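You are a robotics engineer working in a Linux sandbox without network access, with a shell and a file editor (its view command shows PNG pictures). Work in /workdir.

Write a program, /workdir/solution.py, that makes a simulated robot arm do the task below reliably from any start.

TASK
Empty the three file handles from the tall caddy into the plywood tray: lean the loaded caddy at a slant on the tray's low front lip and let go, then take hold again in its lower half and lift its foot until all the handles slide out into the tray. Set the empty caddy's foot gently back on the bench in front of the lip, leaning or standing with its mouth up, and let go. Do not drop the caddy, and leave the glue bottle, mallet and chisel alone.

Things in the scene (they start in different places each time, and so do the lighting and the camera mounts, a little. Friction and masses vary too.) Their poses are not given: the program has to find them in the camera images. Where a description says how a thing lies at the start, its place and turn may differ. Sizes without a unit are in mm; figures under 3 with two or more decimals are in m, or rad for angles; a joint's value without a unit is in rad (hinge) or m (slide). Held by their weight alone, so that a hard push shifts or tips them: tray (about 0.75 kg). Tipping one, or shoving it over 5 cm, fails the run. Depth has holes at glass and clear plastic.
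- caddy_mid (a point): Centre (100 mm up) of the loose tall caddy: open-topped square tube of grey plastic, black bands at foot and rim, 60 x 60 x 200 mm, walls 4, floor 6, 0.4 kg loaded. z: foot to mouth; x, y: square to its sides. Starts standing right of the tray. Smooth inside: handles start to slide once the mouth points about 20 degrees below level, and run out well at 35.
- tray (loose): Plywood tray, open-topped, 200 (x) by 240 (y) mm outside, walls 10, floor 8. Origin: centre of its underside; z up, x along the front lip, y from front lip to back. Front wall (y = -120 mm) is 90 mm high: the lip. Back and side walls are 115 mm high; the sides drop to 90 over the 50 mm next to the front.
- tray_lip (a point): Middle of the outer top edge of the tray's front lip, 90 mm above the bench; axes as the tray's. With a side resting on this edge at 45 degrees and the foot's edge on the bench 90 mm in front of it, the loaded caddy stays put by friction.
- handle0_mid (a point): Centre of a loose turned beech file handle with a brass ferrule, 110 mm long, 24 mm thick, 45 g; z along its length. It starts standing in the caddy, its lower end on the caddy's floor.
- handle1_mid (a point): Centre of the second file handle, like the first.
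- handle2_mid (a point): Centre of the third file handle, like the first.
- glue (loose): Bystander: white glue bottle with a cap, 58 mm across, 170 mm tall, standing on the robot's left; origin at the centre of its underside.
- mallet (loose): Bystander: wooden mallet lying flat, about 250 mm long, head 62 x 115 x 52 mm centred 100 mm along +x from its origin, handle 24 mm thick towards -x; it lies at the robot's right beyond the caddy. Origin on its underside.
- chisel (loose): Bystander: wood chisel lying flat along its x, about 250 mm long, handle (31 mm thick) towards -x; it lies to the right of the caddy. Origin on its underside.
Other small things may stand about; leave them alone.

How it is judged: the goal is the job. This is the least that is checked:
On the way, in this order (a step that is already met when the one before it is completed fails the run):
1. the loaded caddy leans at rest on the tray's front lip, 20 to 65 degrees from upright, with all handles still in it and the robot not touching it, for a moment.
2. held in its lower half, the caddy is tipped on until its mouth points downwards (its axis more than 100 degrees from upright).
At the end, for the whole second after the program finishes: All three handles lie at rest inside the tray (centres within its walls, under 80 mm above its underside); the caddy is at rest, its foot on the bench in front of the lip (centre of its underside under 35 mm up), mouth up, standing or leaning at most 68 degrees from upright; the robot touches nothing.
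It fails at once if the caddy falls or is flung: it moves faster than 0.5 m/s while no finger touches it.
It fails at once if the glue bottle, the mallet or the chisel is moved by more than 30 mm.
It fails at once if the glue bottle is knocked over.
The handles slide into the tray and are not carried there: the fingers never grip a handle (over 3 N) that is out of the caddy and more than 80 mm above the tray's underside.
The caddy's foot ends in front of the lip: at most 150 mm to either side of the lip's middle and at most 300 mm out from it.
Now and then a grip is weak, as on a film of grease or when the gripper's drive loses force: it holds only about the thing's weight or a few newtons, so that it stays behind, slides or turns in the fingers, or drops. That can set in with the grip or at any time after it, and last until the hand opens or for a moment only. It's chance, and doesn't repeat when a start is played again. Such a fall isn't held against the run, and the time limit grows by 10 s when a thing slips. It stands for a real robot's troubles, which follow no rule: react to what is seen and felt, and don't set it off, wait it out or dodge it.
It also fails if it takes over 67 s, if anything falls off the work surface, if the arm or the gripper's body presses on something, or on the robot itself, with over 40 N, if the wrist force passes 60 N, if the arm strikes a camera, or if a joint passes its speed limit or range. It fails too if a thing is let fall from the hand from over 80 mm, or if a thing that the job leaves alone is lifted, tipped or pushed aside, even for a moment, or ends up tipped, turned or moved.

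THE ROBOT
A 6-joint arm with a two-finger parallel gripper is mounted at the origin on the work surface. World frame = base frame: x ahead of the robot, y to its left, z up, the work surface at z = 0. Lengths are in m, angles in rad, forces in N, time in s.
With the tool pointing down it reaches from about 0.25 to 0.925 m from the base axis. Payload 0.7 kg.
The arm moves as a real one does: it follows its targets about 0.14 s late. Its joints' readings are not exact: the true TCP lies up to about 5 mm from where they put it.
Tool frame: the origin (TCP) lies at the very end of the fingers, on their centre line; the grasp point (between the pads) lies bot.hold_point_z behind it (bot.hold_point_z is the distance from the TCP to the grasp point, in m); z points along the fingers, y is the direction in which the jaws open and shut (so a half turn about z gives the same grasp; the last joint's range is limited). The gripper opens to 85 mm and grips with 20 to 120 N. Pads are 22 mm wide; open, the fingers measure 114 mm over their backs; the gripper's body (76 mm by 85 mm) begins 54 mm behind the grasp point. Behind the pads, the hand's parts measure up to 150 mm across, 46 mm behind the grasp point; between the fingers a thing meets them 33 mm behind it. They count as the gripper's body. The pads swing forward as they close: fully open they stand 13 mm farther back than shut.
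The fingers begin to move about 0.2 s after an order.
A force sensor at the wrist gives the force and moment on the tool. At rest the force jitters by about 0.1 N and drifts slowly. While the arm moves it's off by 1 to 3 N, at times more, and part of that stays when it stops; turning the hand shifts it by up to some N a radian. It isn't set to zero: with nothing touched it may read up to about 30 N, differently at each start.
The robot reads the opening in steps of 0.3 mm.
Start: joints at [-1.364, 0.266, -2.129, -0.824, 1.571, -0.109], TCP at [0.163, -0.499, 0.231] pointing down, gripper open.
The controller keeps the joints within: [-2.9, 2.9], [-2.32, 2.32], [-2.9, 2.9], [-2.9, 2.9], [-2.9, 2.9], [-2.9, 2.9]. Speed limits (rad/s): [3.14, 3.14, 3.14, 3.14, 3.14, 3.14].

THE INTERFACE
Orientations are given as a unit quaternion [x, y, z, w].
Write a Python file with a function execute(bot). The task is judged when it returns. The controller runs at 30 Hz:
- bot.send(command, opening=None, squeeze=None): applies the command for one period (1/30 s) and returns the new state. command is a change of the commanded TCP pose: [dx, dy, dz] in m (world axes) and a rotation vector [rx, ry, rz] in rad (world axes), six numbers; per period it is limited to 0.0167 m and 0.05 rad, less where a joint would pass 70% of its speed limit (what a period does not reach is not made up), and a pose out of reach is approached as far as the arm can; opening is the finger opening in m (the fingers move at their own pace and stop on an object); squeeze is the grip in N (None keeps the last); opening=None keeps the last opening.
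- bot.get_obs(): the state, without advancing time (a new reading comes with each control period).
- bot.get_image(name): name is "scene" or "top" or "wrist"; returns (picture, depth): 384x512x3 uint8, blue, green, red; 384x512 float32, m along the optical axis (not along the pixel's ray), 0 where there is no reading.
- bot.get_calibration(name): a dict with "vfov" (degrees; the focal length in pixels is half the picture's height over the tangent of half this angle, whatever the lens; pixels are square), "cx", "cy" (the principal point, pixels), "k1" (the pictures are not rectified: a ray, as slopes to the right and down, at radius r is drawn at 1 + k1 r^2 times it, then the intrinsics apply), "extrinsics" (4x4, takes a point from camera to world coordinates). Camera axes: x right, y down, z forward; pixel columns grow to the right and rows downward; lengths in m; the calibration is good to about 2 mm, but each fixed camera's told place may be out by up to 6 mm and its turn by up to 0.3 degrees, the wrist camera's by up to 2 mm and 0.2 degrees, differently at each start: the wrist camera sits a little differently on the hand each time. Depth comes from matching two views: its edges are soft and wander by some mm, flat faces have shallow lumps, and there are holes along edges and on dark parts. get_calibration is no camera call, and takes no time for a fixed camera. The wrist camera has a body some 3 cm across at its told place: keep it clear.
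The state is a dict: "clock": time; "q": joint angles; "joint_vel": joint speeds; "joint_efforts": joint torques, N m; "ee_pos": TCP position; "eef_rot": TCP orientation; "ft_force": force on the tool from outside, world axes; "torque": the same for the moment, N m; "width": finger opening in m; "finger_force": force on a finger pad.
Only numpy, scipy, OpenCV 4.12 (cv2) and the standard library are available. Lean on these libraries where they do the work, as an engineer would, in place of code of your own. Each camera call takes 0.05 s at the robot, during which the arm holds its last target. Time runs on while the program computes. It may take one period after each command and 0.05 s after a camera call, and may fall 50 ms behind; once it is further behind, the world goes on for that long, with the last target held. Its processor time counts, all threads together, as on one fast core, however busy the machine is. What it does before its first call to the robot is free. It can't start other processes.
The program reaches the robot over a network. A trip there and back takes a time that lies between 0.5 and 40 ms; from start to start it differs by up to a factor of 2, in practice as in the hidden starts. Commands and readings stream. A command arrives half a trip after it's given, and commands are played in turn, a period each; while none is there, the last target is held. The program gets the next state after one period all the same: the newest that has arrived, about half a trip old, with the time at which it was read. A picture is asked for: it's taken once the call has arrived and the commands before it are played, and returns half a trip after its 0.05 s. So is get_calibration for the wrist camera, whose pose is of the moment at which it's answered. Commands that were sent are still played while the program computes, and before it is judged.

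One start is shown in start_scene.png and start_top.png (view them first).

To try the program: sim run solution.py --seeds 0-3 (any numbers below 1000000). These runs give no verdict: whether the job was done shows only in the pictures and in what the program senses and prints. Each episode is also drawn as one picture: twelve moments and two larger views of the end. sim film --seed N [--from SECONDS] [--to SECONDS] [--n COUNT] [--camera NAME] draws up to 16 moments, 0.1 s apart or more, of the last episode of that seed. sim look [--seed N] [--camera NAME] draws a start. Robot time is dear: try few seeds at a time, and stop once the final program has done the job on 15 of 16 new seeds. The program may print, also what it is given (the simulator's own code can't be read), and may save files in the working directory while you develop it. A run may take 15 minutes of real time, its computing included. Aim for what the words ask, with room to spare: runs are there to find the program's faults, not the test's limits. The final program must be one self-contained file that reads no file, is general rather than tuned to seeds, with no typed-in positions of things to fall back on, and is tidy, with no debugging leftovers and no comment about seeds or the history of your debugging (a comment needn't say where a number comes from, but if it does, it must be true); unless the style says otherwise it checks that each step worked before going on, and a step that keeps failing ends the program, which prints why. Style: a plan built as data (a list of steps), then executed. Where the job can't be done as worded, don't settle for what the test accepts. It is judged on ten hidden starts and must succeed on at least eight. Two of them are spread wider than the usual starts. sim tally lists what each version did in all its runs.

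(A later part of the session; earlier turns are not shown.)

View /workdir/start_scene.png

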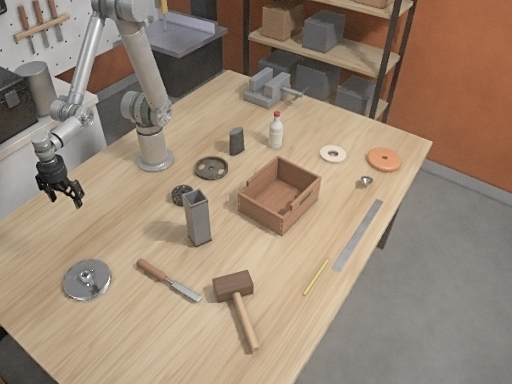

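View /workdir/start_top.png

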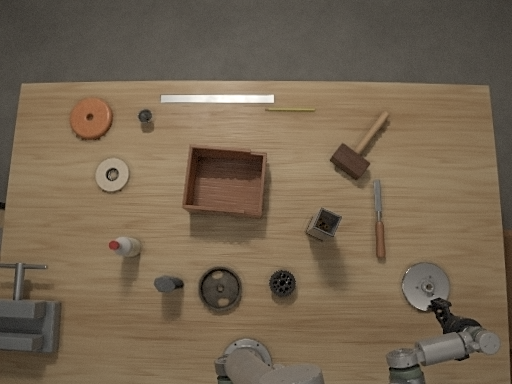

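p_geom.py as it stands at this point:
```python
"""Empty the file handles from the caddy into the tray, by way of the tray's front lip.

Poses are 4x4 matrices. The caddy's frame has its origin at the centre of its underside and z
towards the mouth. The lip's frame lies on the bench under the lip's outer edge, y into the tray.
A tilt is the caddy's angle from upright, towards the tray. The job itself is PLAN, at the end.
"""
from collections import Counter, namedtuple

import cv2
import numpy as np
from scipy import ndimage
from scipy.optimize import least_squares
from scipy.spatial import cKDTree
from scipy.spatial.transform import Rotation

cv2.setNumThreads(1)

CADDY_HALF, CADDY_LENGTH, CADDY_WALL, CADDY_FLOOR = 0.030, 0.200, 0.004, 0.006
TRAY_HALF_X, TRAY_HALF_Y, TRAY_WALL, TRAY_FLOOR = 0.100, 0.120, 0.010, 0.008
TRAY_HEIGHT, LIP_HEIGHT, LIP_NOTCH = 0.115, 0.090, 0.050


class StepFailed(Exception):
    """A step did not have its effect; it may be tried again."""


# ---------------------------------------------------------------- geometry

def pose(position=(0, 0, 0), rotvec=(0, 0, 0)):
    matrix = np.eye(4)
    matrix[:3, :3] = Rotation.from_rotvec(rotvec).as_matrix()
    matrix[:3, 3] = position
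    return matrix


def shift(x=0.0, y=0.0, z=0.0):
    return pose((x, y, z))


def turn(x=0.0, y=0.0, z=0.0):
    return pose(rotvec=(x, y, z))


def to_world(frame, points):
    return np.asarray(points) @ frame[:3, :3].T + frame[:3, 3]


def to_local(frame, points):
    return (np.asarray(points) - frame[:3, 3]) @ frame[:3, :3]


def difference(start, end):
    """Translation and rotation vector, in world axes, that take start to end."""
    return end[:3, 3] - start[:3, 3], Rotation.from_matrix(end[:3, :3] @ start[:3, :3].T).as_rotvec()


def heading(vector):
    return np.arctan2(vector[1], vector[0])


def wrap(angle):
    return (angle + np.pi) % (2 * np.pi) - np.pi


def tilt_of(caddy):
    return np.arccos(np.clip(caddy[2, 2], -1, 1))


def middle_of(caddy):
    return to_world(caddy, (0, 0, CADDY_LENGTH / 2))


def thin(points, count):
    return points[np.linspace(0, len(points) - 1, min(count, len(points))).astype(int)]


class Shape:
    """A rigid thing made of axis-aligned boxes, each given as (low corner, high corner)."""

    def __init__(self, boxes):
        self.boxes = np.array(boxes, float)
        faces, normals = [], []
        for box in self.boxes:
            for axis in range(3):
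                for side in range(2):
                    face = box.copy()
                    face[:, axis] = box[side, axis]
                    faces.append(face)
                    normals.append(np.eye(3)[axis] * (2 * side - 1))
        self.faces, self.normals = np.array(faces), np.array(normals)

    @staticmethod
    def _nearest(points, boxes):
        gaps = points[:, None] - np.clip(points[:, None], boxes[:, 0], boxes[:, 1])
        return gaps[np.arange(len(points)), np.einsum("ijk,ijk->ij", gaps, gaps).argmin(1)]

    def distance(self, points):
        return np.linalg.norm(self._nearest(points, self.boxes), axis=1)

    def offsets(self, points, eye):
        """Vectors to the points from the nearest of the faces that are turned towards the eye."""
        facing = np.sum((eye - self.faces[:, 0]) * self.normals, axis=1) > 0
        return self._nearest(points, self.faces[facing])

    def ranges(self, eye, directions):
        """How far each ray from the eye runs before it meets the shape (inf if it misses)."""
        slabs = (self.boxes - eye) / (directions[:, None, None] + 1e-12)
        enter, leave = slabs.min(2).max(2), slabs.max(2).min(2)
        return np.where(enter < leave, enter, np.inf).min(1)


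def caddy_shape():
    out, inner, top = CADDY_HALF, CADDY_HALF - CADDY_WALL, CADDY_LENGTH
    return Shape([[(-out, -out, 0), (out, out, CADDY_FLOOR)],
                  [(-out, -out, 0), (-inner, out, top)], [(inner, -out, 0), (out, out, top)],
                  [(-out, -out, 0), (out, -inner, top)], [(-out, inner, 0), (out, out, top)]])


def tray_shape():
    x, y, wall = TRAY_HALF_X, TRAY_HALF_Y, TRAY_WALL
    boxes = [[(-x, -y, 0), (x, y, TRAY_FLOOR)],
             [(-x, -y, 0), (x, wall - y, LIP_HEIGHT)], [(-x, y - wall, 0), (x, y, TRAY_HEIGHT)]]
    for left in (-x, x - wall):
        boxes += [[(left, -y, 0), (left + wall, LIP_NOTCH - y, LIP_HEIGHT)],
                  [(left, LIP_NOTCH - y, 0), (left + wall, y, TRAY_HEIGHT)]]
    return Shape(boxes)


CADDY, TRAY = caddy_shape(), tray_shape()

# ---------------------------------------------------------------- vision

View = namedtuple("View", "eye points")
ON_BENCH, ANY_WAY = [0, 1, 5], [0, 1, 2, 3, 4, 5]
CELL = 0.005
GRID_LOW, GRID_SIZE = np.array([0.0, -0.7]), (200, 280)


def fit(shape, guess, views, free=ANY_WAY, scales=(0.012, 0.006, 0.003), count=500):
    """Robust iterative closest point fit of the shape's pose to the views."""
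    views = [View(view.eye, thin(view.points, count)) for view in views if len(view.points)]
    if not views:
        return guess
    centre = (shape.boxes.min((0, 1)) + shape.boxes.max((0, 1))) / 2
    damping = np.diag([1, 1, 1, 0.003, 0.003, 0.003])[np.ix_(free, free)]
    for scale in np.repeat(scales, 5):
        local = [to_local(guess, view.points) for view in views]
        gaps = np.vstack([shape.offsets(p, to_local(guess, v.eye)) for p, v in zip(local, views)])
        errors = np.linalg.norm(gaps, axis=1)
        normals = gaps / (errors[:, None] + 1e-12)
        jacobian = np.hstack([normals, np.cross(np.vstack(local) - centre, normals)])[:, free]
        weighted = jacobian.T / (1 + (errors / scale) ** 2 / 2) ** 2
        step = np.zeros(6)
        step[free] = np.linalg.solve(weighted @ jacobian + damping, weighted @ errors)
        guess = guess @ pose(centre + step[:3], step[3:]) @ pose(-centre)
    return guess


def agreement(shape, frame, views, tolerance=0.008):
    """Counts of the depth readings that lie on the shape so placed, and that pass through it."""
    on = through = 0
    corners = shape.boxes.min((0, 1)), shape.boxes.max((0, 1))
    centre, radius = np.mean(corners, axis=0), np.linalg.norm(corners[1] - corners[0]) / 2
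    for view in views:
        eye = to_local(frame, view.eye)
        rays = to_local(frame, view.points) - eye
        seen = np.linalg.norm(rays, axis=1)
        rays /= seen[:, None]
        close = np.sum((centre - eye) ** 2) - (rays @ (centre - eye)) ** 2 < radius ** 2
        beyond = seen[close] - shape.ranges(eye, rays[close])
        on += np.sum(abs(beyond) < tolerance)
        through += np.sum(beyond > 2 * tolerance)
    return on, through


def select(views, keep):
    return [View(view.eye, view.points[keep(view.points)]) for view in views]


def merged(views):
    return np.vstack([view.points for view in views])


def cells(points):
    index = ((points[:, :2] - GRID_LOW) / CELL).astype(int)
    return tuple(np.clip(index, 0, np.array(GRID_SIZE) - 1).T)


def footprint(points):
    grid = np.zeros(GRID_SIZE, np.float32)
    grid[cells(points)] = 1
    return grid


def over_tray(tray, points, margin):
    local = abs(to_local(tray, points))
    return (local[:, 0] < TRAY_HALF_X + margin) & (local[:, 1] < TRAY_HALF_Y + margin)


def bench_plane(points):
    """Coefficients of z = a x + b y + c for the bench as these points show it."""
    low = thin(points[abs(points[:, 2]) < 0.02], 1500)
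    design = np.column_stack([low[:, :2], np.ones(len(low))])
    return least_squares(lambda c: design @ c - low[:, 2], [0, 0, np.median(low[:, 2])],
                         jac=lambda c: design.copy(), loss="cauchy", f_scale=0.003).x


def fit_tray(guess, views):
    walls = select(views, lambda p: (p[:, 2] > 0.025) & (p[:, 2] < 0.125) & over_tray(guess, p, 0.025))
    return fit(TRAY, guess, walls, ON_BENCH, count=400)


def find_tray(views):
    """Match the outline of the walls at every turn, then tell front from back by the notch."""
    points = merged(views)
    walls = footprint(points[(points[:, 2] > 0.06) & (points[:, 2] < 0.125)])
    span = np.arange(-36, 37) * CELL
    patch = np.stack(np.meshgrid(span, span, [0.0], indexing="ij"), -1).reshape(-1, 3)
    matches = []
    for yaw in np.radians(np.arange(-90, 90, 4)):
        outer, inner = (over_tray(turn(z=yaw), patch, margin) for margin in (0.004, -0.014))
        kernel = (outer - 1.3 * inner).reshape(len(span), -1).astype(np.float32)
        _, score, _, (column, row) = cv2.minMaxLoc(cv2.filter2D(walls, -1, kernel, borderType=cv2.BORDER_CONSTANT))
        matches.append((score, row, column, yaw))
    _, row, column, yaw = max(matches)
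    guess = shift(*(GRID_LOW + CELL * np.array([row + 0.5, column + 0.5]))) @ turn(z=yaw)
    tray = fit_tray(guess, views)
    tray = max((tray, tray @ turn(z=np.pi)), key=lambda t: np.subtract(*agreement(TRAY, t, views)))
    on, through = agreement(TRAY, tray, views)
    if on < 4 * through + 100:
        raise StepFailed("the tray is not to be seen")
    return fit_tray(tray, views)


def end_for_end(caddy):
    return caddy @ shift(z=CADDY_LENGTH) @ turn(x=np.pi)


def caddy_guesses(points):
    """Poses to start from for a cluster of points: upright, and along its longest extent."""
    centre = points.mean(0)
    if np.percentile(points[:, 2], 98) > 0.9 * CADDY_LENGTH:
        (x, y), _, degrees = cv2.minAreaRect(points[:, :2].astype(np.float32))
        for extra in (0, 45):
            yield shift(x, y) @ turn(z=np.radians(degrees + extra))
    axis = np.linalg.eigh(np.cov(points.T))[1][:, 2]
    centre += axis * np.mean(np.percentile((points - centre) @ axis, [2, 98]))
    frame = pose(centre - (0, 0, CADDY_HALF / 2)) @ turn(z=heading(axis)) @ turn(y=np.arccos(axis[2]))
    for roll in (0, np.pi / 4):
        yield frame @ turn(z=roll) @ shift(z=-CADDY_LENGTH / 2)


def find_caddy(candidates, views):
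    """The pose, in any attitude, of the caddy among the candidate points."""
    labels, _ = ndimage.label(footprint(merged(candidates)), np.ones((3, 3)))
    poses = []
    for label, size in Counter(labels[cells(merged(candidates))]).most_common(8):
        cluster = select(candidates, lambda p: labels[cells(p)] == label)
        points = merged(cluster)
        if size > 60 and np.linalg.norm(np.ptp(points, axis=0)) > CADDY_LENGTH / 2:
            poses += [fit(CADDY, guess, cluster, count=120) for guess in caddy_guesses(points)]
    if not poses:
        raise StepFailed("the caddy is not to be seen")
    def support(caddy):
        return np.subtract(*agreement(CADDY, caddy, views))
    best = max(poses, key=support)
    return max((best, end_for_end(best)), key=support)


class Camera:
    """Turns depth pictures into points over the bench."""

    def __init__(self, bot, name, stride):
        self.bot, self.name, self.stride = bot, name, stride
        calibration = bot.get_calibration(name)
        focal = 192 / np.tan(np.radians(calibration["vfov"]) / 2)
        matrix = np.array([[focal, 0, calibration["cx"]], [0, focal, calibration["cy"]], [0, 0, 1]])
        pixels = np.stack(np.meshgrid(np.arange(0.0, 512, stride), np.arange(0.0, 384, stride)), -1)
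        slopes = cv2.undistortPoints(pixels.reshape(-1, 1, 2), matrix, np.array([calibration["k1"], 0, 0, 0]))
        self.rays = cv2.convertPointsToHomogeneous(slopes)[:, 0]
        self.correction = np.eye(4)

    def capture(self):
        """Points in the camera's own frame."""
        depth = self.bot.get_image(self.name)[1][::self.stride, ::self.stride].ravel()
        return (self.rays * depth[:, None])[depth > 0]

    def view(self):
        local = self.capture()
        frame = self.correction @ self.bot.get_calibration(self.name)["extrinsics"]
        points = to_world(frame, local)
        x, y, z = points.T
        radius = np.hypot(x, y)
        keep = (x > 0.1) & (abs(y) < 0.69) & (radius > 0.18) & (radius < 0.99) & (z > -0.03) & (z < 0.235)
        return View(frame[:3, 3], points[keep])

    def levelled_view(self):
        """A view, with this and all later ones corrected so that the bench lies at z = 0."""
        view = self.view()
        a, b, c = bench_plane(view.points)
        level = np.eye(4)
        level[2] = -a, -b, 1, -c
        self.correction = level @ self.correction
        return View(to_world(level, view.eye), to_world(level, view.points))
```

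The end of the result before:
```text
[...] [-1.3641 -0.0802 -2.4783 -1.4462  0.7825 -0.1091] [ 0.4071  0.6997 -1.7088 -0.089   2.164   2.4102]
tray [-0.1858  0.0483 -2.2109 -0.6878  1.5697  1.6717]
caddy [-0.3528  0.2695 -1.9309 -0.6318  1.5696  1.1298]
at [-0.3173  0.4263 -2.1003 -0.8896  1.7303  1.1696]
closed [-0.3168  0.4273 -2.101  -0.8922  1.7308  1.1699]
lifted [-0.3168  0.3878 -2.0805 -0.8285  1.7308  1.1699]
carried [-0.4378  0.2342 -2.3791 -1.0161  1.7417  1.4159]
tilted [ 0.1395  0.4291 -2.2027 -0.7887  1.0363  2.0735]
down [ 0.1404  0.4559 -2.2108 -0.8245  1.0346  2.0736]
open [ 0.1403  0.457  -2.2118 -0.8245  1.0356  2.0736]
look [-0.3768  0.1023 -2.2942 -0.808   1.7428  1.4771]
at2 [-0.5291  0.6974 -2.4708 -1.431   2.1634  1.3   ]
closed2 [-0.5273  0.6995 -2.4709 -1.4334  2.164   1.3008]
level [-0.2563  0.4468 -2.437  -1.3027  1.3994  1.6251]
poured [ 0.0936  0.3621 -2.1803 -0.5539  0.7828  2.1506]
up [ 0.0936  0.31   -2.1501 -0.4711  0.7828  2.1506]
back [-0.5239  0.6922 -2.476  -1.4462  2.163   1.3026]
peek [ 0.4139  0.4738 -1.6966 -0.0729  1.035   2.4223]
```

```bash
cd /workdir; cat > t3.py <<'E'
from p_geom import *
import pickle
np.set_printoptions(precision=3,suppress=True,linewidth=200)
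steps,ims,marks=pickle.load(open('data/log3356939.pkl','rb'))
O=[o for c,o in steps[::20]]
Ts=[pose(o['ee_pos'],Rotation.from_quat(o['eef_rot']).as_rotvec()) for o in O]
def fk(q,p,s):
    return turn(z=q[0])@shift(0,p[0],p[1])@turn(y=q[1])@shift(z=p[2])@turn(y=-q[2])@shift(z=p[3])@turn(y=q[3])@shift(z=p[4])@turn(z=s*(q[4]-np.pi/2))@turn(y=np.pi/2)@turn(z=q[5]+np.pi)@shift(z=p[5])
for s in(1,-1):
    r=least_squares(lambda p:np.concatenate([np.concatenate(difference(fk(o['q'],p,s),T)) for o,T in zip(O,Ts)]),[.05,.12,.4,.37,.1,.25]);print(s,r.x,abs(r.fun).max())
    if abs(r.fun).max()<.01:P,S=r.x,s
DOWN=turn(z=-np.pi/2)@turn(x=np.pi);R=np.radians
def ik(T):
    r=least_squares(lambda q:np.concatenate(difference(fk(q,P,S),T)),[0,.3,-2.2,-.9,1.57,1.6]);return r.x,round(r.cost,5)
for x,y,w in[(.39,.29,-24),(.39,.08,-24),(.39,.08,24),(.39,.29,24),(.66,.29,-24),(.66,.08,24)]:
    lip=shift(x,y)@turn(z=R(w))@shift(y=-.12);print(x,y,w)
    for n,a,b,f in[('low',-.07,.055,-35),('pour',-.06,.195,50),('peek',.17,.22,42)]:
        print('  ',n,*ik(lip@shift(0,a,b)@turn(x=-R(f))@DOWN))
E
python3 t3.py
```

```text
1 [0.057 0.255 0.461 0.344 0.167 0.216] 6.525738283080784e-11
-1 [ 0.054 -0.029  0.383  0.329  0.152 -0.168] 1.4357068687140115
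0.39 0.29 -24
   low [-0.186  2.064 -3.142 -3.794  2.163  1.852] 9e-05
   pour [ 0.503  0.252 -2.142 -0.063  1.09   2.688] 0.0
   peek [ 0.697  0.523 -1.56   0.169  1.273  2.793] 0.0
0.39 0.08 -24
   low [-0.839  2.103 -3.452 -3.706  2.122  1.071] 0.0
   pour [ 0.025  0.151 -2.482 -0.59   0.807  2.207] 0.0
   peek [ 0.395  0.29  -1.992 -0.131  1.093  2.53 ] 0.0
0.39 0.08 24
   low [-0.483  0.628 -2.103 -0.658  1.935  0.575] 0.0
   pour [ 0.024  0.713 -2.592 -2.164  0.786  0.995] 0.0
   peek [ 0.55   0.178 -2.505 -0.995  0.845  1.746] 0.0
0.39 0.29 24
   low [-0.104  0.649 -2.263 -1.005  2.091  0.957] 0.0
   pour [ 0.491  0.441 -2.355 -1.139  0.701  1.683] 0.0
   peek [ 0.882  0.357 -2.002 -0.405  0.929  2.162] 0.0
0.66 0.29 -24
   low [-0.101  0.904 -2.226 -1.774  2.147  1.952] 0.0
   pour [ 0.32   0.664 -1.455  0.128  0.969  2.527] 0.0
   peek [ 0.499  1.023 -0.597  0.571  1.152  2.624] 0.0
0.66 0.08 24
   low [-0.327  0.989 -1.219 -0.193  2.006  0.726] 0.0
   pour [ 0.014  0.844 -1.776 -1.489  0.79   0.983] 0.0
   peek [ 0.327  0.588 -1.894 -0.993  0.842  1.448] 0.0
```

```bash
cd /workdir; python3 - <<'E'
s=open('p_geom.py').read()
s=s.replace('''def heading(vector):''','''def between(start, end, share):
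    travel, rotation = difference(start, end)
    return pose(start[:3, 3] + share * travel, share * rotation) @ pose(-start[:3, 3]) @ start


def heading(vector):''')
s=s.replace('''def thin(points''','''def corners_of(caddy):
    sides = (-CADDY_HALF, CADDY_HALF)
    return to_world(caddy, list(product(sides, sides, (0, CADDY_LENGTH))))


def apart(caddy, other):
    """The farthest that a corner of the caddy lies from its place in the other pose."""
    return np.linalg.norm(corners_of(caddy) - corners_of(other), axis=1).max()


def quarter_turns(caddy):
    return [caddy @ turn(z=k * np.pi / 2) for k in range(4)]


def end_for_end(caddy):
    return caddy @ shift(z=CADDY_LENGTH) @ turn(x=np.pi)


def thin(points''')
s=s.replace('''def end_for_end(caddy):
    return caddy @ shift(z=CADDY_LENGTH) @ turn(x=np.pi)


def caddy_guesses''','def caddy_guesses')
s=s.replace("from collections import Counter, namedtuple\n","from collections import Counter, namedtuple\nfrom itertools import product\n")
s=s.replace("import numpy as np\n","import numpy as np\nfrom numpy.linalg import inv\n")
s=s.replace("ON_BENCH, ANY_WAY = [0, 1, 5], [0, 1, 2, 3, 4, 5]","ON_BENCH, IN_JAWS, ANY_WAY = [0, 1, 5], [1, 2, 3], [0, 1, 2, 3, 4, 5]  # free among x y z rx ry rz")
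s=s.replace("(p[:, 2] > 0.025) & (p[:, 2] < 0.125) & over_tray(guess, p, 0.025)","(abs(p[:, 2] - guess[2, 3] - 0.08) < 0.043) & over_tray(guess, p, 0.025)")
s=s.replace('''def select(views''','''def likeliest(shape, frames, views):
    return max(frames, key=lambda frame: np.subtract(*agreement(shape, frame, views)))


def confirmed(shape, frame, views):
    on, through = agreement(shape, frame, views)
    return on > 3 * through + 150


def select(views''')
s=s.replace('''    tray = max((tray, tray @ turn(z=np.pi)), key=lambda t: np.subtract(*agreement(TRAY, t, views)))
    on, through = agreement(TRAY, tray, views)
    if on < 4 * through + 100:
        raise StepFailed("the tray is not to be seen")
    return fit_tray(tray, views)''','''    return fit_tray(likeliest(TRAY, (tray, tray @ turn(z=np.pi)), views), views)''')
s=s.replace('''    def support(caddy):
        return np.subtract(*agreement(CADDY, caddy, views))
    best = max(poses, key=support)
    return max((best, end_for_end(best)), key=support)''','''    best = likeliest(CADDY, poses, views)
    return likeliest(CADDY, (best, end_for_end(best)), views)''')
s=s.replace('''        depth = self.bot.get_image(self.name)[1][::self.stride, ::self.stride].ravel()
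''','''        depth = self.bot.get_image(self.name)[1]
        if without_edges:
            nearest = cv2.erode(np.where(depth > 0, depth, np.inf), None)
            depth = np.where(cv2.dilate(depth, None) - nearest < 0.03, depth, 0)
        depth = depth[::self.stride, ::self.stride].ravel()
''').replace("def capture(self):","def capture(self, without_edges=False):").replace('''def view(self):
        local = self.capture()''','''def view(self, without_edges=False):
        """Points in the world, within the arm's reach and below the height at which the hand travels."""
        local = self.capture(without_edges)''')
s=s[:s.index("    def levelled_view")]+'''    def correct(self, view, change):
        """Apply a correction to the view and to all later ones."""
        self.correction = change @ self.correction
        return View(to_world(change, view.eye), to_world(change, view.points))

    def levelled_view(self):
        view = self.view()
        a, b, c = bench_plane(view.points)
        level = np.eye(4)
        level[2] = -a, -b, 1, -c
        return self.correct(view, level)
'''
open('p_geom.py','w').write(s)
E
cat > p_arm.py <<'E'


# ---------------------------------------------------------------- motion

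PERIOD = 1 / 30
OPEN, SQUEEZE = 0.085, 70.0
BUMP_FORCE, TOUCH_FORCE = 18.0, 2.5
FORCE_SHIFT = 20.0  # N/rad: how far turning the hand may shift the force reading
WATCH_PERIODS = 8
TRAVEL_HEIGHT = 0.26
DOWN = turn(z=-np.pi / 2) @ turn(x=np.pi)  # fingers down, jaws along x, camera on the -y side

# Link dimensions, fitted to the robot's own readings of its joints and its TCP.
SHOULDER_HEIGHT, SHOULDER_OFFSET, WRIST_LINK, TOOL_LENGTH = 0.255, 0.057, 0.167, 0.216

# The open hand in the tool frame: fingers, linkage, body.
HAND = Shape([[(-0.014, -0.060, -0.06), (0.014, -0.035, 0)], [(-0.014, 0.035, -0.06), (0.014, 0.060, 0)],
              [(-0.02, -0.075, -0.11), (0.02, 0.075, -0.05)], [(-0.04, -0.045, -0.25), (0.04, 0.045, -0.07)]])
CAMERA_RADIUS = 0.025


def tool_pose(state):
    return pose(state["ee_pos"], Rotation.from_quat(state["eef_rot"]).as_rotvec())


def posture(tool):
    """First joint, last joint, distance from shoulder to fourth joint, and nearness of the wrist to locking."""
    x, y, z, tcp = tool[:3].T
    wrist = tcp - TOOL_LENGTH * z
    first = heading(wrist) - np.arcsin(SHOULDER_OFFSET / max(np.hypot(*wrist[:2]), SHOULDER_OFFSET))
    hinge = np.array([-np.sin(first), np.cos(first), 0])
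    link = np.cross(z, hinge)
    span = wrist - WRIST_LINK * link / np.linalg.norm(link) - SHOULDER_OFFSET * hinge - (0, 0, SHOULDER_HEIGHT)
    return first, np.arctan2(-hinge @ x, -hinge @ y), np.linalg.norm(span), abs(hinge @ z)


def ease(tool):
    """1 where the arm reaches the pose with room to spare, falling to 0 at its limits."""
    _, last, span, lock = posture(tool)
    return min(1, (2.85 - abs(last)) / 0.25, (span - 0.16) / 0.08, (0.80 - span) / 0.03, (0.95 - lock) / 0.1)


def hand_angles(tool):
    """Yaw, pitch and roll from pointing down; the yaw is counted the way that the last joint can turn."""
    angles = Rotation.from_matrix((tool @ turn(x=np.pi))[:3, :3]).as_euler("ZYX")
    first, last, _, _ = posture(tool)
    angles[0] = first - last + wrap(angles[0] - first + last)
    return angles


class Arm:
    """Streams smooth, force-guarded paths of the tool to the robot."""

    def __init__(self, bot):
        self.bot = bot
        self.state = bot.get_obs()
        self.target = self.tool

    @property
    def tool(self):
        return tool_pose(self.state)

    def send(self, target, **grip):
        self.state = self.bot.send(np.concatenate(difference(self.target, target)), **grip)
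        self.target = target

    def wait(self, seconds, **grip):
        for _ in range(round(seconds / PERIOD)):
            self.send(self.target, **grip)

    def halt_at(self, tool):
        """Pull the target, which runs ahead of the arm, back to a pose that the arm has had."""
        start = self.target
        travel, rotation = difference(start, tool)
        count = 1 + int(max(np.linalg.norm(travel) / 0.012, np.linalg.norm(rotation) / 0.035))
        for share in np.arange(1, count + 1) / count:
            self.send(between(start, tool, share))

    def follow(self, path, seconds, watch=None, limit=BUMP_FORCE):
        """Run along path(0..1), calling watch now and then; stop if the hand meets something."""
        count = int(np.ceil(seconds / PERIOD))
        history = [self.state]
        for index in range(1, count + 1):
            t = index / count
            self.send(path(t * t * (3 - 2 * t)))
            for earlier in (history[0], history[-8:][0]):
                turned = np.linalg.norm(difference(tool_pose(earlier), self.tool)[1])
                if np.linalg.norm(self.state["ft_force"] - earlier["ft_force"]) > limit + FORCE_SHIFT * turned:
                    self.halt_at(tool_pose(history[-3:][0]))
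                    raise StepFailed("the hand met something in its way")
            history.append(self.state)
            if watch and (count - index) % WATCH_PERIODS == 0:
                watch()

    def move(self, goal, speed=0.27, spin=0.8, **guards):
        start, first, last = self.target[:3, 3], hand_angles(self.target), hand_angles(goal)
        travel = goal[:3, 3] - start

        def path(t):
            rotation = Rotation.from_euler("ZYX", first + t * (last - first))
            return pose(start + t * travel, rotation.as_rotvec()) @ turn(x=np.pi)

        seconds = max(np.linalg.norm(travel) / speed, np.linalg.norm(last - first) / spin)
        if seconds > 0.002:
            self.follow(path, max(seconds, 0.35), **guards)

    def rise(self):
        self.move(shift(z=max(0, TRAVEL_HEIGHT - self.target[2, 3])) @ self.target)

    def reach(self, goal, **pace):
        """Move through free air and come to rest, making up what the controller's limits cut off."""
        for _ in range(3):
            self.move(goal, **pace)
            self.wait(0.3)
            travel, rotation = difference(self.tool, goal)
            if np.linalg.norm(travel) < 0.007 and np.linalg.norm(rotation) < 0.025:
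                return
            self.wait(0.4)
            self.target = self.tool
        raise StepFailed("the arm cannot reach its goal")

    def feel_down(self, distance, speed=0.009):
        """Lower the hand slowly until it feels support; tell whether it did."""
        free = self.state["ft_force"][2]
        for _ in range(round(distance / speed / PERIOD)):
            self.send(shift(z=-speed * PERIOD) @ self.target)
            if self.state["ft_force"][2] - free > TOUCH_FORCE:
                self.halt_at(self.tool)
                return True
        return False
E
cat > p_job.py <<'E'


# ---------------------------------------------------------------- what is known of the job

LEAN_TILT, POUR_TILT, STEEPER_POUR = np.radians([45, 128, 5])
STEEPEST_LEAN, FLATTEST_LEAN = np.radians([33, 58])
GRIP_SKEW = np.radians(10)  # the hand's slant to the caddy, which keeps it nearer to upright
GRIP_DEPTH = 0.018          # from the caddy's rim or side to the grasp point
LOW_GRIP = 0.060            # from the caddy's foot to the grasp point
POUR_REACH = 0.160          # from the caddy's foot to the lip while pouring
HOVER, CARRY_CLEARANCE = 0.008, 0.015
SLIP_DISTANCE = 0.008
APPROACH = 0.065


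def best(options, merit, what):
    """The first of the options with the highest merit; merit runs from 0 (useless) to 1 (ample)."""
    merits = [min(1, merit(option)) for option in options]
    if max(merits) <= 0:
        raise StepFailed(f"there is no room to {what}")
    return options[int(np.argmax(merits))]


class Job:
    """The robot and its picture of the bench, in the frame of the arm's own readings."""

    def __init__(self, bot):
        self.arm = Arm(bot)
        self.fixed = [Camera(bot, "top", 1), Camera(bot, "scene", 1)]
        self.wrist = Camera(bot, "wrist", 3)
        self.mount = inv(self.arm.tool) @ bot.get_calibration("wrist")["extrinsics"]
        self.grasp_point = shift(z=-bot.hold_point_z)
        self.tray = None
        self.tray_points = None  # of the tray's walls, in its frame
        self.clutter = None      # points of all that is to be left alone
        self.spot = None         # where along the lip the caddy is to lean
        self.caddy = None        # its pose as last seen at rest, if it has not been touched since
        self.expected = None     # where it was put, or is about to be put
        self.origin = None       # where it was taken from
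        self.in_hand = None      # its pose in the tool frame
        self.by_rim = False
        self.pours = 0
        self.poured = False
        self.emptied = False

    @property
    def bench(self):
        return self.tray[2, 3]

    @property
    def lip(self):
        return self.tray @ shift(y=-TRAY_HALF_Y)

    @property
    def held(self):
        return self.arm.target @ self.in_hand

    def height(self, caddy):
        return corners_of(caddy)[:, 2].min() - self.bench

    def leaning(self, tilt=LEAN_TILT, spot=None):
        """The caddy's pose with its foot's edge on the bench and its side on the lip."""
        foot = shift(self.spot if spot is None else spot, -LIP_HEIGHT * np.tan(tilt))
        return self.lip @ foot @ turn(x=-tilt) @ shift(y=-CADDY_HALF)

    def tipped(self, tilt, reach):
        """The caddy's pose with its side just clear of the lip, which it crosses at reach from its foot."""
        pivot = self.lip @ shift(self.spot, TRAY_WALL / 2, LIP_HEIGHT + HOVER)
        return pivot @ turn(x=-tilt) @ shift(0, -CADDY_HALF - TRAY_WALL / 2 * abs(np.cos(tilt)), -reach)

    def crossing(self, caddy):
        """The caddy's tilt, its reach from foot to lip, and the gap between its side and the lip."""
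        local = inv(self.lip) @ caddy
        tilt = np.arctan2(local[1, 2], local[2, 2])
        _, across, reach = to_local(pose(local[:3, 3], (-tilt, 0, 0)), (0, TRAY_WALL / 2, LIP_HEIGHT))
        return tilt, reach, across - CADDY_HALF - TRAY_WALL / 2 * abs(np.cos(tilt))

    def at_lip(self, caddy, widest_gap):
        tilt, reach, gap = self.crossing(caddy)
        square = abs(caddy[:3, 2] @ self.tray[:3, 0]) < 0.3
        between_sides = abs(to_local(self.lip, to_world(caddy, (0, 0, reach)))[0]) < 0.06
        return square and between_sides and tilt > 0.3 and 0.06 < reach < CADDY_LENGTH and abs(gap) < widest_gap

    def leans(self):
        return (self.at_lip(self.caddy, 0.012) and abs(self.height(self.caddy)) < 0.010
                and STEEPEST_LEAN < tilt_of(self.caddy) < FLATTEST_LEAN)

    def rim_grip(self):
        """The tool's pose in the caddy's frame when the fingers come down over the mouth."""
        return shift(z=CADDY_LENGTH - GRIP_DEPTH) @ turn(x=GRIP_SKEW) @ DOWN @ inv(self.grasp_point)

    def side_grip(self, level=LOW_GRIP):
        """The same when they come over its -y side, with the camera towards the nearer end."""
        flip = turn(z=0 if level < CADDY_LENGTH / 2 else np.pi)
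        place = shift(0, GRIP_DEPTH - CADDY_HALF, level)
        return place @ turn(x=np.pi / 2 - GRIP_SKEW) @ DOWN @ flip @ inv(self.grasp_point)

    def obstacles(self):
        return np.vstack([self.clutter, to_world(self.tray, self.tray_points)])

    def room(self, tool):
        """The merit of a pose of the open hand: clear of obstacles, and easy for the arm."""
        points = to_local(tool, self.obstacles())
        camera = np.linalg.norm(points - self.mount[:3, 3], axis=1).min() - CAMERA_RADIUS
        return min(ease(tool), camera / 0.015, np.partition(HAND.distance(points), 5)[5] / 0.015)

    def ground(self, start, end, radius):
        """The height of the tallest obstacle within radius of the line from start to end."""
        points = self.obstacles()
        near = cKDTree(np.linspace(start[:2], end[:2], 30)).query(points[:, :2])[0] < radius
        return points[near, 2].max() - self.bench if near.sum() > 5 else 0.0

    def loose(self, points, above=0.008):
        """Which of the points belong to neither bench nor tray."""
        keep = points[:, 2] > self.bench + above
        keep[keep] = TRAY.distance(to_local(self.tray, points[keep])) > 0.008
        return keep

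    def search(self, views):
        """The caddy's rough pose, wherever it is."""
        candidates = select(views, lambda p: self.loose(p, 0.04))
        if self.clutter is not None:
            known = cKDTree(self.obstacles())
            candidates = select(candidates, lambda p: known.query(p)[0] > 0.008)
        return find_caddy(candidates, views)

    def fingers_on_caddy(self):
        return abs(self.arm.state["width"] - 2 * CADDY_HALF) < 0.010

    def see_in_hand(self):
        """The caddy's pose in the tool frame as the wrist camera shows it, or None if it is gone."""
        points = to_world(self.mount, self.wrist.capture())
        x, y, z = points.T
        view = View(self.mount[:3, 3], points[(abs(y) < 0.022) & ((z > -0.047) | (x > 0.03))])
        points = view.points[np.linalg.norm(view.points, axis=1) < CADDY_LENGTH + 0.02]
        points = points[self.loose(to_world(self.arm.tool, points))]
        for angle in (0, 0.3, -0.3, 0.6, -0.6):
            guess = self.grasp_point @ turn(y=angle) @ inv(self.grasp_point) @ self.in_hand
            near = points[CADDY.distance(to_local(guess, points)) < 0.04]
            seen = fit(CADDY, guess, [View(view.eye, near)], IN_JAWS, count=200)
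            local = to_local(seen, near)
            side = local[abs(local[:, 1] + CADDY_HALF) < 0.003, 2]
            if len(side) < 50:
                continue
            # A flat side does not show a slide along its length; the end nearer to the fingers does.
            if inv(seen)[2, 3] > CADDY_LENGTH / 2:
                seen = seen @ shift(z=np.percentile(side, 99.5) - CADDY_LENGTH)
            else:
                seen = seen @ shift(z=np.percentile(side, 0.5))
            if confirmed(CADDY, seen, [view]):
                return seen
        return None

    def watch_grip(self):
        seen = self.see_in_hand() if self.fingers_on_caddy() else None
        if seen is None:
            raise StepFailed("the caddy is not in the fingers")
        if apart(seen, self.in_hand) > SLIP_DISTANCE:
            self.in_hand = seen
            raise StepFailed("the caddy slipped in the fingers")

    def carry(self, goal, speed, **guards):
        self.arm.move(goal @ inv(self.in_hand), speed, 0.7, **guards)

    def lift(self, distance, watch=None):
        if distance > 0:
            self.carry(shift(z=distance) @ self.held, 0.08, watch=watch, limit=2 * BUMP_FORCE)

    def rock(self, goal, watch=None):
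        """Turn the caddy about its foot into the goal pose."""
        start = self.held
        self.arm.follow(lambda t: between(start, goal, t) @ inv(self.in_hand), 0.3 + apart(start, goal) / 0.12, watch)

    def swing(self, goal, rate, watch=None):
        """Turn the caddy about the lip into the goal pose."""
        first, last = (np.array(self.crossing(caddy)[:2]) for caddy in (self.held, goal))
        off_first, off_last = inv(self.tipped(*first)) @ self.held, inv(self.tipped(*last)) @ goal

        def path(t):
            offset = between(off_first, off_last, min(1, 2 * t))
            return self.tipped(*(first + t * (last - first))) @ offset @ inv(self.in_hand)

        seconds = max(abs(last[0] - first[0]) / rate, apart(self.held, goal) / 0.1)
        self.arm.follow(path, 0.4 + seconds, watch)


# ---------------------------------------------------------------- actions

def survey(job):
    """Find things with the fixed cameras, and tie those to the arm by a close look at the tray."""
    views = [camera.levelled_view() for camera in job.fixed]
    crisp = [camera.view(without_edges=True) for camera in job.fixed]
    rough = find_tray(views)
    job.arm.reach(rough @ shift(0, -TRAY_HALF_Y - 0.03, TRAVEL_HEIGHT + 0.02) @ DOWN)
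    close = job.wrist.view()
    x, y, _ = to_world(rough, (0, -TRAY_HALF_Y - LIP_HEIGHT / 2, 0))
    job.tray = fit_tray(shift(z=bench_plane(close.points) @ (x, y, 1)) @ rough, [close])
    if not confirmed(TRAY, job.tray, [close]):
        raise StepFailed("the tray is not to be seen")

    clutter = []
    for index, camera in enumerate(job.fixed):
        change = pose(job.tray[:3, 3] - fit_tray(rough, [views[index]])[:3, 3])
        views[index] = camera.correct(views[index], change)
        clutter.append(to_world(change, crisp[index].points))
    job.expected = job.search(views)

    points = np.vstack(clutter)
    points = points[points[:, 2] > job.bench + 0.012]
    points = points[~over_tray(job.tray, points, 0.012)]
    job.clutter = points[CADDY.distance(to_local(job.expected, points)) > 0.015]
    job.clutter = job.clutter[abs(to_local(job.expected, job.clutter)[:, :2]).max(1) > CADDY_HALF]
    points = to_local(job.tray, merged(select(views, lambda p: p[:, 2] > job.bench + 0.02)))
    job.tray_points = thin(points[TRAY.distance(points) < 0.001], 2000)


def choose_spot(job):
    """Pick the place along the lip, nearest its middle, that leaves room for caddy, hand and arm."""
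    def merit(spot):
        caddy = job.leaning(spot=spot)
        gap = np.sort(CADDY.distance(to_local(caddy, job.clutter)))[5:].min(initial=1)
        return min(gap / 0.035, job.room(caddy @ job.side_grip()))

    job.spot = best([0, 0.015, -0.015, 0.03, -0.03, 0.042, -0.042], merit, "lean the caddy on the lip")


def look_closely(job, rough):
    """The caddy's exact pose from the wrist camera, or None if it is not about where it was expected."""
    lying = tilt_of(rough) > FLATTEST_LEAN
    if tilt_of(rough) < STEEPEST_LEAN:
        yaw = heading(max(quarter_turns(rough), key=lambda c: c[:3, 0] @ job.tray[:3, 0])[:, 0])
    else:
        yaw = heading(rough[:, 2]) - np.pi / 2
    # A slanting view of one end tells the mouth from the foot.
    back, slant = (0.11, 0.5) if lying else (0.05, GRIP_SKEW)
    stance = shift(0, -back, TRAVEL_HEIGHT) @ turn(x=slant) @ DOWN
    around = (0, np.pi, 0.6, -0.6, np.pi + 0.6, np.pi - 0.6, np.pi / 2, -np.pi / 2)
    job.arm.reach(best([shift(*middle_of(rough)[:2]) @ turn(z=yaw + a) @ stance for a in around],
                       lambda tool: 2 * ease(tool), "look at the caddy"))
    views = [job.wrist.view()]
    loose = select(views, job.loose)
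    fits = []
    for guess in [rough, end_for_end(rough)] if lying else [rough]:
        for margin in (0.03, 0.01):
            guess = fit(CADDY, guess, select(loose, lambda p: CADDY.distance(to_local(guess, p)) < margin))
        fits.append(guess)
    caddy = likeliest(CADDY, fits, views)
    if not confirmed(CADDY, caddy, views):
        return None
    if job.at_lip(caddy, 0.03):
        raised = select(views, lambda p: p[:, 2] > job.bench + 0.03)
        job.tray = fit_tray(job.tray, select(raised, lambda p: CADDY.distance(to_local(caddy, p)) > 0.01))
    return caddy


def locate_caddy(job):
    job.arm.rise()
    expected, job.expected = job.expected, None
    if expected is not None:
        job.caddy = look_closely(job, expected)
    if job.caddy is None:
        views = [camera.view() for camera in job.fixed + [job.wrist]]
        job.tray = fit_tray(job.tray, views)
        job.caddy = look_closely(job, job.search(views))
    if job.caddy is None:
        raise StepFailed("the caddy is not where the cameras put it")


def take(job, grips):
    """Close the fingers on the caddy with the best of the grips, each a (caddy pose, tool in it)."""
    job.origin, grip = best(grips, lambda g: job.room(g[0] @ g[1]), "take hold of the caddy")
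    arm, tool = job.arm, job.origin @ grip
    ready = tool @ shift(z=-APPROACH)
    job.caddy, job.expected = None, job.origin
    if abs(hand_angles(ready)[0] - hand_angles(arm.target)[0]) > 0.4 or tilt_of(job.origin) > FLATTEST_LEAN:
        arm.move(shift(z=max(0, TRAVEL_HEIGHT - ready[2, 3])) @ ready)
    arm.move(ready)
    arm.move(tool, 0.09)
    arm.wait(0.15)
    job.in_hand = inv(grip)
    arm.wait(0.6, opening=0.0, squeeze=SQUEEZE)
    seen = job.see_in_hand() if job.fingers_on_caddy() else None
    if seen is None:
        raise StepFailed("the fingers did not close on the caddy")
    job.in_hand = seen


def take_by_side(job, levels):
    job.by_rim = False
    caddy = min(quarter_turns(job.caddy), key=lambda c: c[2, 1])
    take(job, [(caddy, job.side_grip(level)) for level in levels])


def take_as_it_lies(job):
    if tilt_of(job.caddy) > STEEPEST_LEAN:
        take_by_side(job, (0.075, LOW_GRIP, 0.04, 0.125, 0.145))
    else:
        job.by_rim = True
        sides = sorted(quarter_turns(job.caddy), key=lambda c: -c[:3, 0] @ job.tray[:3, 0])
        take(job, [(caddy, job.rim_grip()) for caddy in sides])


def take_low(job):
    take_by_side(job, (LOW_GRIP, 0.075))


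def lift_across(job, goal, watch=None):
    """Bring the caddy over the goal pose, as high as what lies on the way demands."""
    radius = 0.052 if job.by_rim else 0.15
    height = job.ground(job.held[:3, 3] if job.by_rim else middle_of(job.held), middle_of(goal), radius)
    height += CARRY_CLEARANCE
    job.lift(height - job.height(job.held), watch)
    job.carry(shift(z=height - job.height(goal)) @ goal, 0.13, watch=watch)


def bring_to_lip(job):
    job.expected = job.leaning()
    hovering = shift(z=HOVER) @ job.expected
    if job.at_lip(job.held, 0.03):
        job.lift(HOVER, job.watch_grip)
        job.swing(hovering, 0.6, job.watch_grip)
    elif job.by_rim:
        upright = job.lip @ shift(job.spot, -LIP_HEIGHT * np.tan(LEAN_TILT) - CADDY_HALF, CARRY_CLEARANCE)
        lift_across(job, upright, job.watch_grip)
        job.carry(upright, 0.08, watch=job.watch_grip)
        job.rock(hovering, job.watch_grip)
    else:
        lift_across(job, hovering, job.watch_grip)
        job.carry(hovering, 0.08, watch=job.watch_grip)


def lift_foot(job):
    """Tip the caddy over the lip until the handles run out, then raise its mouth off them."""
    job.lift(HOVER, job.watch_grip)
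    job.swing(job.tipped(POUR_TILT + STEEPER_POUR * min(job.pours, 1), POUR_REACH), 0.55, job.watch_grip)
    job.arm.wait(0.8)
    job.pours += 1
    job.poured = True
    job.watch_grip()
    job.carry(shift(z=0.02) @ job.held, 0.04, watch=job.watch_grip)


def lower_foot(job):
    job.expected = job.leaning()
    job.swing(shift(z=HOVER) @ job.expected, 0.65, job.watch_grip)


def bring_to_rest(job):
    """After a mishap, move the caddy from where it now hangs to the nearest place where it can rest."""
    job.arm.wait(0.25)
    if not job.fingers_on_caddy():
        job.expected = None
        return
    seen = job.see_in_hand()
    job.in_hand = job.in_hand if seen is None else seen
    held = job.held
    foot = held[:3, 3]
    hover = np.clip(job.height(held), 0, HOVER)
    if job.at_lip(held, 0.06):
        if job.by_rim:
            edge = to_local(job.lip, to_world(held, (0, CADDY_HALF, 0)))
            job.expected = job.leaning(np.clip(np.arctan2(-edge[1], LIP_HEIGHT), LEAN_TILT - 0.15, LEAN_TILT + 0.1))
            job.rock(shift(z=hover) @ job.expected)
        else:
            job.expected = job.leaning()
            job.swing(shift(z=2 * hover) @ job.expected, 0.65)
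    elif job.by_rim and job.ground(foot, foot, 0.045) == 0:
        job.expected = shift(*foot[:2], job.bench) @ turn(z=heading(held[:, 0]))
        job.rock(shift(z=hover) @ job.expected)
    else:
        job.expected = job.origin
        if np.linalg.norm((middle_of(held) - middle_of(job.origin))[:2]) > 0.03:
            lift_across(job, job.origin)
        job.carry(shift(z=hover) @ job.origin, 0.07)


def set_down(job):
    """Lower the caddy by feel until it rests."""
    if job.expected is None:
        return
    job.arm.wait(0.3)
    if not job.arm.feel_down(job.held[2, 3] - job.expected[2, 3] + 0.010) and job.fingers_on_caddy():
        seen = job.see_in_hand()
        if seen is not None and apart(seen, job.in_hand) < 0.003:
            raise StepFailed("no support was felt under the caddy")


def let_go(job):
    job.arm.wait(0.55, opening=OPEN)
    if job.arm.state["width"] < OPEN - 0.008:
        job.arm.wait(0.6)
    if job.arm.state["width"] < OPEN - 0.015:
        raise StepFailed("the fingers do not open")
    job.in_hand = None
    job.arm.move(job.arm.target @ shift(z=-APPROACH), 0.13)


def inspect(job):
    """Look down the leaning caddy's mouth, and into the tray below it."""
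    caddy = min(quarter_turns(job.caddy), key=lambda c: c[2, 1])
    stance = shift(z=CADDY_LENGTH + 0.29) @ turn(x=0.05) @ DOWN @ pose(-job.mount[:3, 3])
    job.arm.reach(best([caddy @ turn(z=roll) @ stance for roll in (0, 0.3, -0.3, 0.6, -0.6)],
                       job.room, "look into the caddy"))
    points = job.wrist.view().points
    local = to_local(caddy, points)
    bore = local[(abs(local[:, :2]).max(1) < 0.019) & (abs(local[:, 2] - 0.11) < 0.13), 2]
    print("DBG bore", len(bore), np.sum(bore > 0.05), np.histogram(bore, 6, (0, .24))[0])
    if np.sum(bore > 0.05) > 12 + 0.1 * len(bore):
        job.poured = False
        job.caddy, job.expected = None, caddy
        raise StepFailed("a handle is still in the caddy")
    inside = to_local(job.tray, points[over_tray(job.tray, points, -TRAY_WALL - 0.005)])
    raised = points[job.loose(points, 0.015) & ~over_tray(job.tray, points, 0.02) & (points[:, 2] < 0.05)]
    raised = raised[CADDY.distance(to_local(caddy, raised)) > 0.03]
    print("DBG tray", np.sum(abs(inside[:, 2] - 0.05) < 0.03), "stray", np.sum(cKDTree(job.clutter).query(raised)[0] > 0.02))
    job.emptied = True


# ---------------------------------------------------------------- the plan

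Step = namedtuple("Step", "name actions done")
TRIES = 4

# The first step that is not done is always the next one, so a mishap leads back to the step that mends it.
PLAN = [
    Step("survey the bench", [survey, choose_spot], lambda job: job.spot is not None),
    Step("free the hand", [bring_to_rest, set_down, let_go], lambda job: job.in_hand is None),
    Step("find the caddy", [locate_caddy], lambda job: job.caddy is not None),
    Step("lean the caddy on the lip", [take_as_it_lies, bring_to_lip, set_down, let_go, locate_caddy], Job.leans),
    Step("pour and set back", [take_low, lift_foot, lower_foot, set_down, let_go, locate_caddy],
         lambda job: job.poured),
    Step("check that the handles are in the tray", [inspect], lambda job: job.emptied),
]


def execute(bot):
    job = Job(bot)
    failures = Counter()
    while step := next((step for step in PLAN if not step.done(job)), None):
        print(f"{job.arm.state['clock']:5.1f} s: {step.name}")
        try:
            for action in step.actions:
                action(job)
            if not step.done(job):
                raise StepFailed("it did not have its effect")
        except StepFailed as failure:
            failures[step.name] += 1
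            print(f"{job.arm.state['clock']:5.1f} s: '{step.name}' failed: {failure}")
            if failures[step.name] == TRIES:
                print(f"Giving up: '{step.name}' has failed {TRIES} times.")
                return
    print("Done: the handles are in the tray and the empty caddy leans on the lip.")
E
cat >> p_log.py <<'E'
if 'PLAN' in globals():
    _w=[]
    def _wrap(a):
        def f(job):
            _w.clear()
            try: a(job)
            finally:
                c=job.caddy if job.caddy is not None else (job.arm.tool@job.in_hand if job.in_hand is not None else None)
                x='' if c is None else 'foot %s tilt %.1f reach/gap %s h %.1f'%((to_local(job.lip,c[:3,3])*1000).round(),np.degrees(tilt_of(c)),(np.array(job.crossing(c)[1:])*1000).round(1),job.height(c)*1000)
                if a is choose_spot: x='tray %s %.0f spot %s'%(job.tray[:3,3],np.degrees(heading(job.tray[:,0])),job.spot)
                if a is locate_caddy: x+=' tray %s'%job.tray[:2,3]
                if a in(take_low,take_as_it_lies) and job.in_hand is not None: x+=' grip %s'%((inv(job.in_hand)@job.grasp_point)[:3,3]*1000).round(1)
                if x: print('     . %.1f'%job.arm.state['clock'],a.__name__,x,'drift %.1f'%(1000*max(_w)) if _w else '')
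        return f
    for _s in PLAN: _s.actions[:]=[_wrap(a) for a in _s.actions]
    _see=Job.see_in_hand
    def _see2(j):
        r=_see(j); _w.append(1 if r is None else apart(r,j.in_hand)); return r
    Job.see_in_hand=_see2
E
cat > mk.sh <<'E'
cat p_geom.py p_arm.py p_job.py > solution.py; cat solution.py p_log.py > dev.py
E
sh mk.sh; sim run dev.py --seeds 0-1
```

```text
seed 0: stopped at 30.82 s: the program stopped with an error, or used up its computing time (30.82 s, 0.47 s of it while the program computed)
  peaks (forces smoothed over 0.04 s; joint_speed as a share of its limit): {'wrist_N': 6.85, 'joint_speed': 0.48}
  printed:
    Traceback (most recent call last):
      File "/workdir/dev.py", line 939, in execute
        finally: _pk.dump((L.steps,L.ims,L.marks),open(f'/workdir/data/log{k}.pkl','wb'))
                 ~~~~~~~~^^^^^^^^^^^^^^^^^^^^^^^^^^^^^^^^^^^^^^^^^^^^^^^^^^^^^^^^^^^^^^^^
    OSError: [Errno 27] File too large
    log 3356939
      0.0 s: survey the bench
         . 2.9 choose_spot tray [0.5062 0.1246 0.0042] -17 spot 0 
      2.9 s: find the caddy
         . 4.1 locate_caddy foot [ 95. -69.   1.] tilt 0.5 reach/gap [88.8 39.9] h 0.2 tray [0.5062 0.1246] 
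      4.1 s: lean the caddy on the lip
         . 6.0 take_as_it_lies foot [ 96. -69.   1.] tilt 0.5 reach/gap [88.6 39.7] h 0.5 grip [  0.   -0.7 182.9] drift 1.2
         . 9.7 bring_to_lip foot [  -0. -112.   30.] tilt 43.9 reach/gap [124.1   9.1] h 9.3 drift 3.4
         . 11.4 set_down foot [   1. -112.   20.] tilt 45.1 reach/gap [132.1  -0.9] h -1.4 
         . 14.1 locate_caddy foot [   4. -114.   21.] tilt 45.9 reach/gap [133.8   0. ] h -1.7 tray [0.5057 0.1236] 
     14.1 s: pour and set back
         . 16.2 take_low foot [   5. -115.   22.] tilt 46.4 reach/gap [133.9   0.4] h -0.7 grip [ -0.  -12.3  60.2] drift 1.3
         . 22.0 lift_foot foot [   0. -101.  238.] tilt 128.1 reach/gap [174.9  18.3] h 91.3 drift 1.3
         . 25.3 lower_foot foot [  -1. -112.   32.] tilt 46.0 reach/gap [124.7   6.3] h 10.4 drift 1.6
         . 26.7 set_down foot [   1. -112.   22.] tilt 45.1 reach/gap [130.6   0.6] h 0.6 
         . 29.2 locate_caddy foot [  -3. -113.   19.] tilt 45.0 reach/gap [134.2  -0.1] h -2.6 tray [0.5057 0.1244] 
     29.2 s: check that the handles are in the tray
    DBG bore 116 0 [116   0   0   0   0   0]
    DBG tray 690 stray 62
         . 30.7 inspect foot [  -3. -113.   19.] tilt 45.0 reach/gap [134.2  -0.1] h -2.6 
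    Done: the handles are in the tray and the empty caddy leans on the lip.
seed 1: stopped at 33.92 s: the program stopped with an error, or used up its computing time (33.92 s, 0.49 s of it while the program computed)
  peaks (forces smoothed over 0.04 s; joint_speed as a share of its limit): {'wrist_N': 7.92, 'joint_speed': 0.37}
  printed:
    Traceback (most recent call last):
      File "/workdir/dev.py", line 939, in execute
        finally: _pk.dump((L.steps,L.ims,L.marks),open(f'/workdir/data/log{k}.pkl','wb'))
                 ~~~~~~~~^^^^^^^^^^^^^^^^^^^^^^^^^^^^^^^^^^^^^^^^^^^^^^^^^^^^^^^^^^^^^^^^
    OSError: [Errno 27] File too large
    log 3181878
      0.0 s: survey the bench
         . 3.5 choose_spot tray [0.5672 0.2335 0.0039] 16 spot 0 
      3.5 s: find the caddy
         . 5.6 locate_caddy foot [-200. -307.   -0.] tilt 0.5 reach/gap [ 90.  276.6] h -0.6 tray [0.5672 0.2335] 
      5.6 s: lean the caddy on the lip
         . 7.5 take_as_it_lies foot [-199. -307.    1.] tilt 0.6 reach/gap [ 88.6 277.1] h 0.7 grip [ -0.   -0.3 181.8] drift 0.9
         . 12.8 bring_to_lip foot [   1. -111.   31.] tilt 43.8 reach/gap [123.1   9.4] h 10.1 drift 0.8
         . 14.5 set_down foot [   1. -112.   21.] tilt 45.2 reach/gap [131.7  -0.1] h -0.5 
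         . 17.2 locate_caddy foot [   5. -112.   20.] tilt 44.8 reach/gap [132.1   0.5] h -1.5 tray [0.5674 0.2326] 
     17.2 s: pour and set back
         . 19.3 take_low foot [   5. -113.   23.] tilt 45.5 reach/gap [131.7   1.3] h 0.5 grip [ -0.  -11.6  59.2] drift 1.4
         . 25.1 lift_foot foot [   0. -101.  238.] tilt 128.1 reach/gap [174.4  17.7] h 90.5 drift 0.9
         . 28.4 lower_foot foot [   0. -113.   33.] tilt 46.1 reach/gap [124.9   7.1] h 11.0 drift 1.2
         . 29.8 set_down foot [   1. -112.   23.] tilt 45.1 reach/gap [130.4   1.4] h 1.4 
         . 32.3 locate_caddy foot [   7. -112.   21.] tilt 45.1 reach/gap [132.1   0.4] h -1.5 tray [0.5669 0.2334] 
     32.3 s: check that the handles are in the tray
    DBG bore 106 0 [106   0   0   0   0   0]
    DBG tray 660 stray 32
         . 33.8 inspect foot [   7. -112.   21.] tilt 45.1 reach/gap [132.1   0.4] h -1.5 
    Done: the handles are in the tray and the empty caddy leans on the lip.
seed 0 drawn, picture: /workdir/pics/film_15_0.png
seed 1 drawn, picture: /workdir/pics/film_15_1.png
2 run
```

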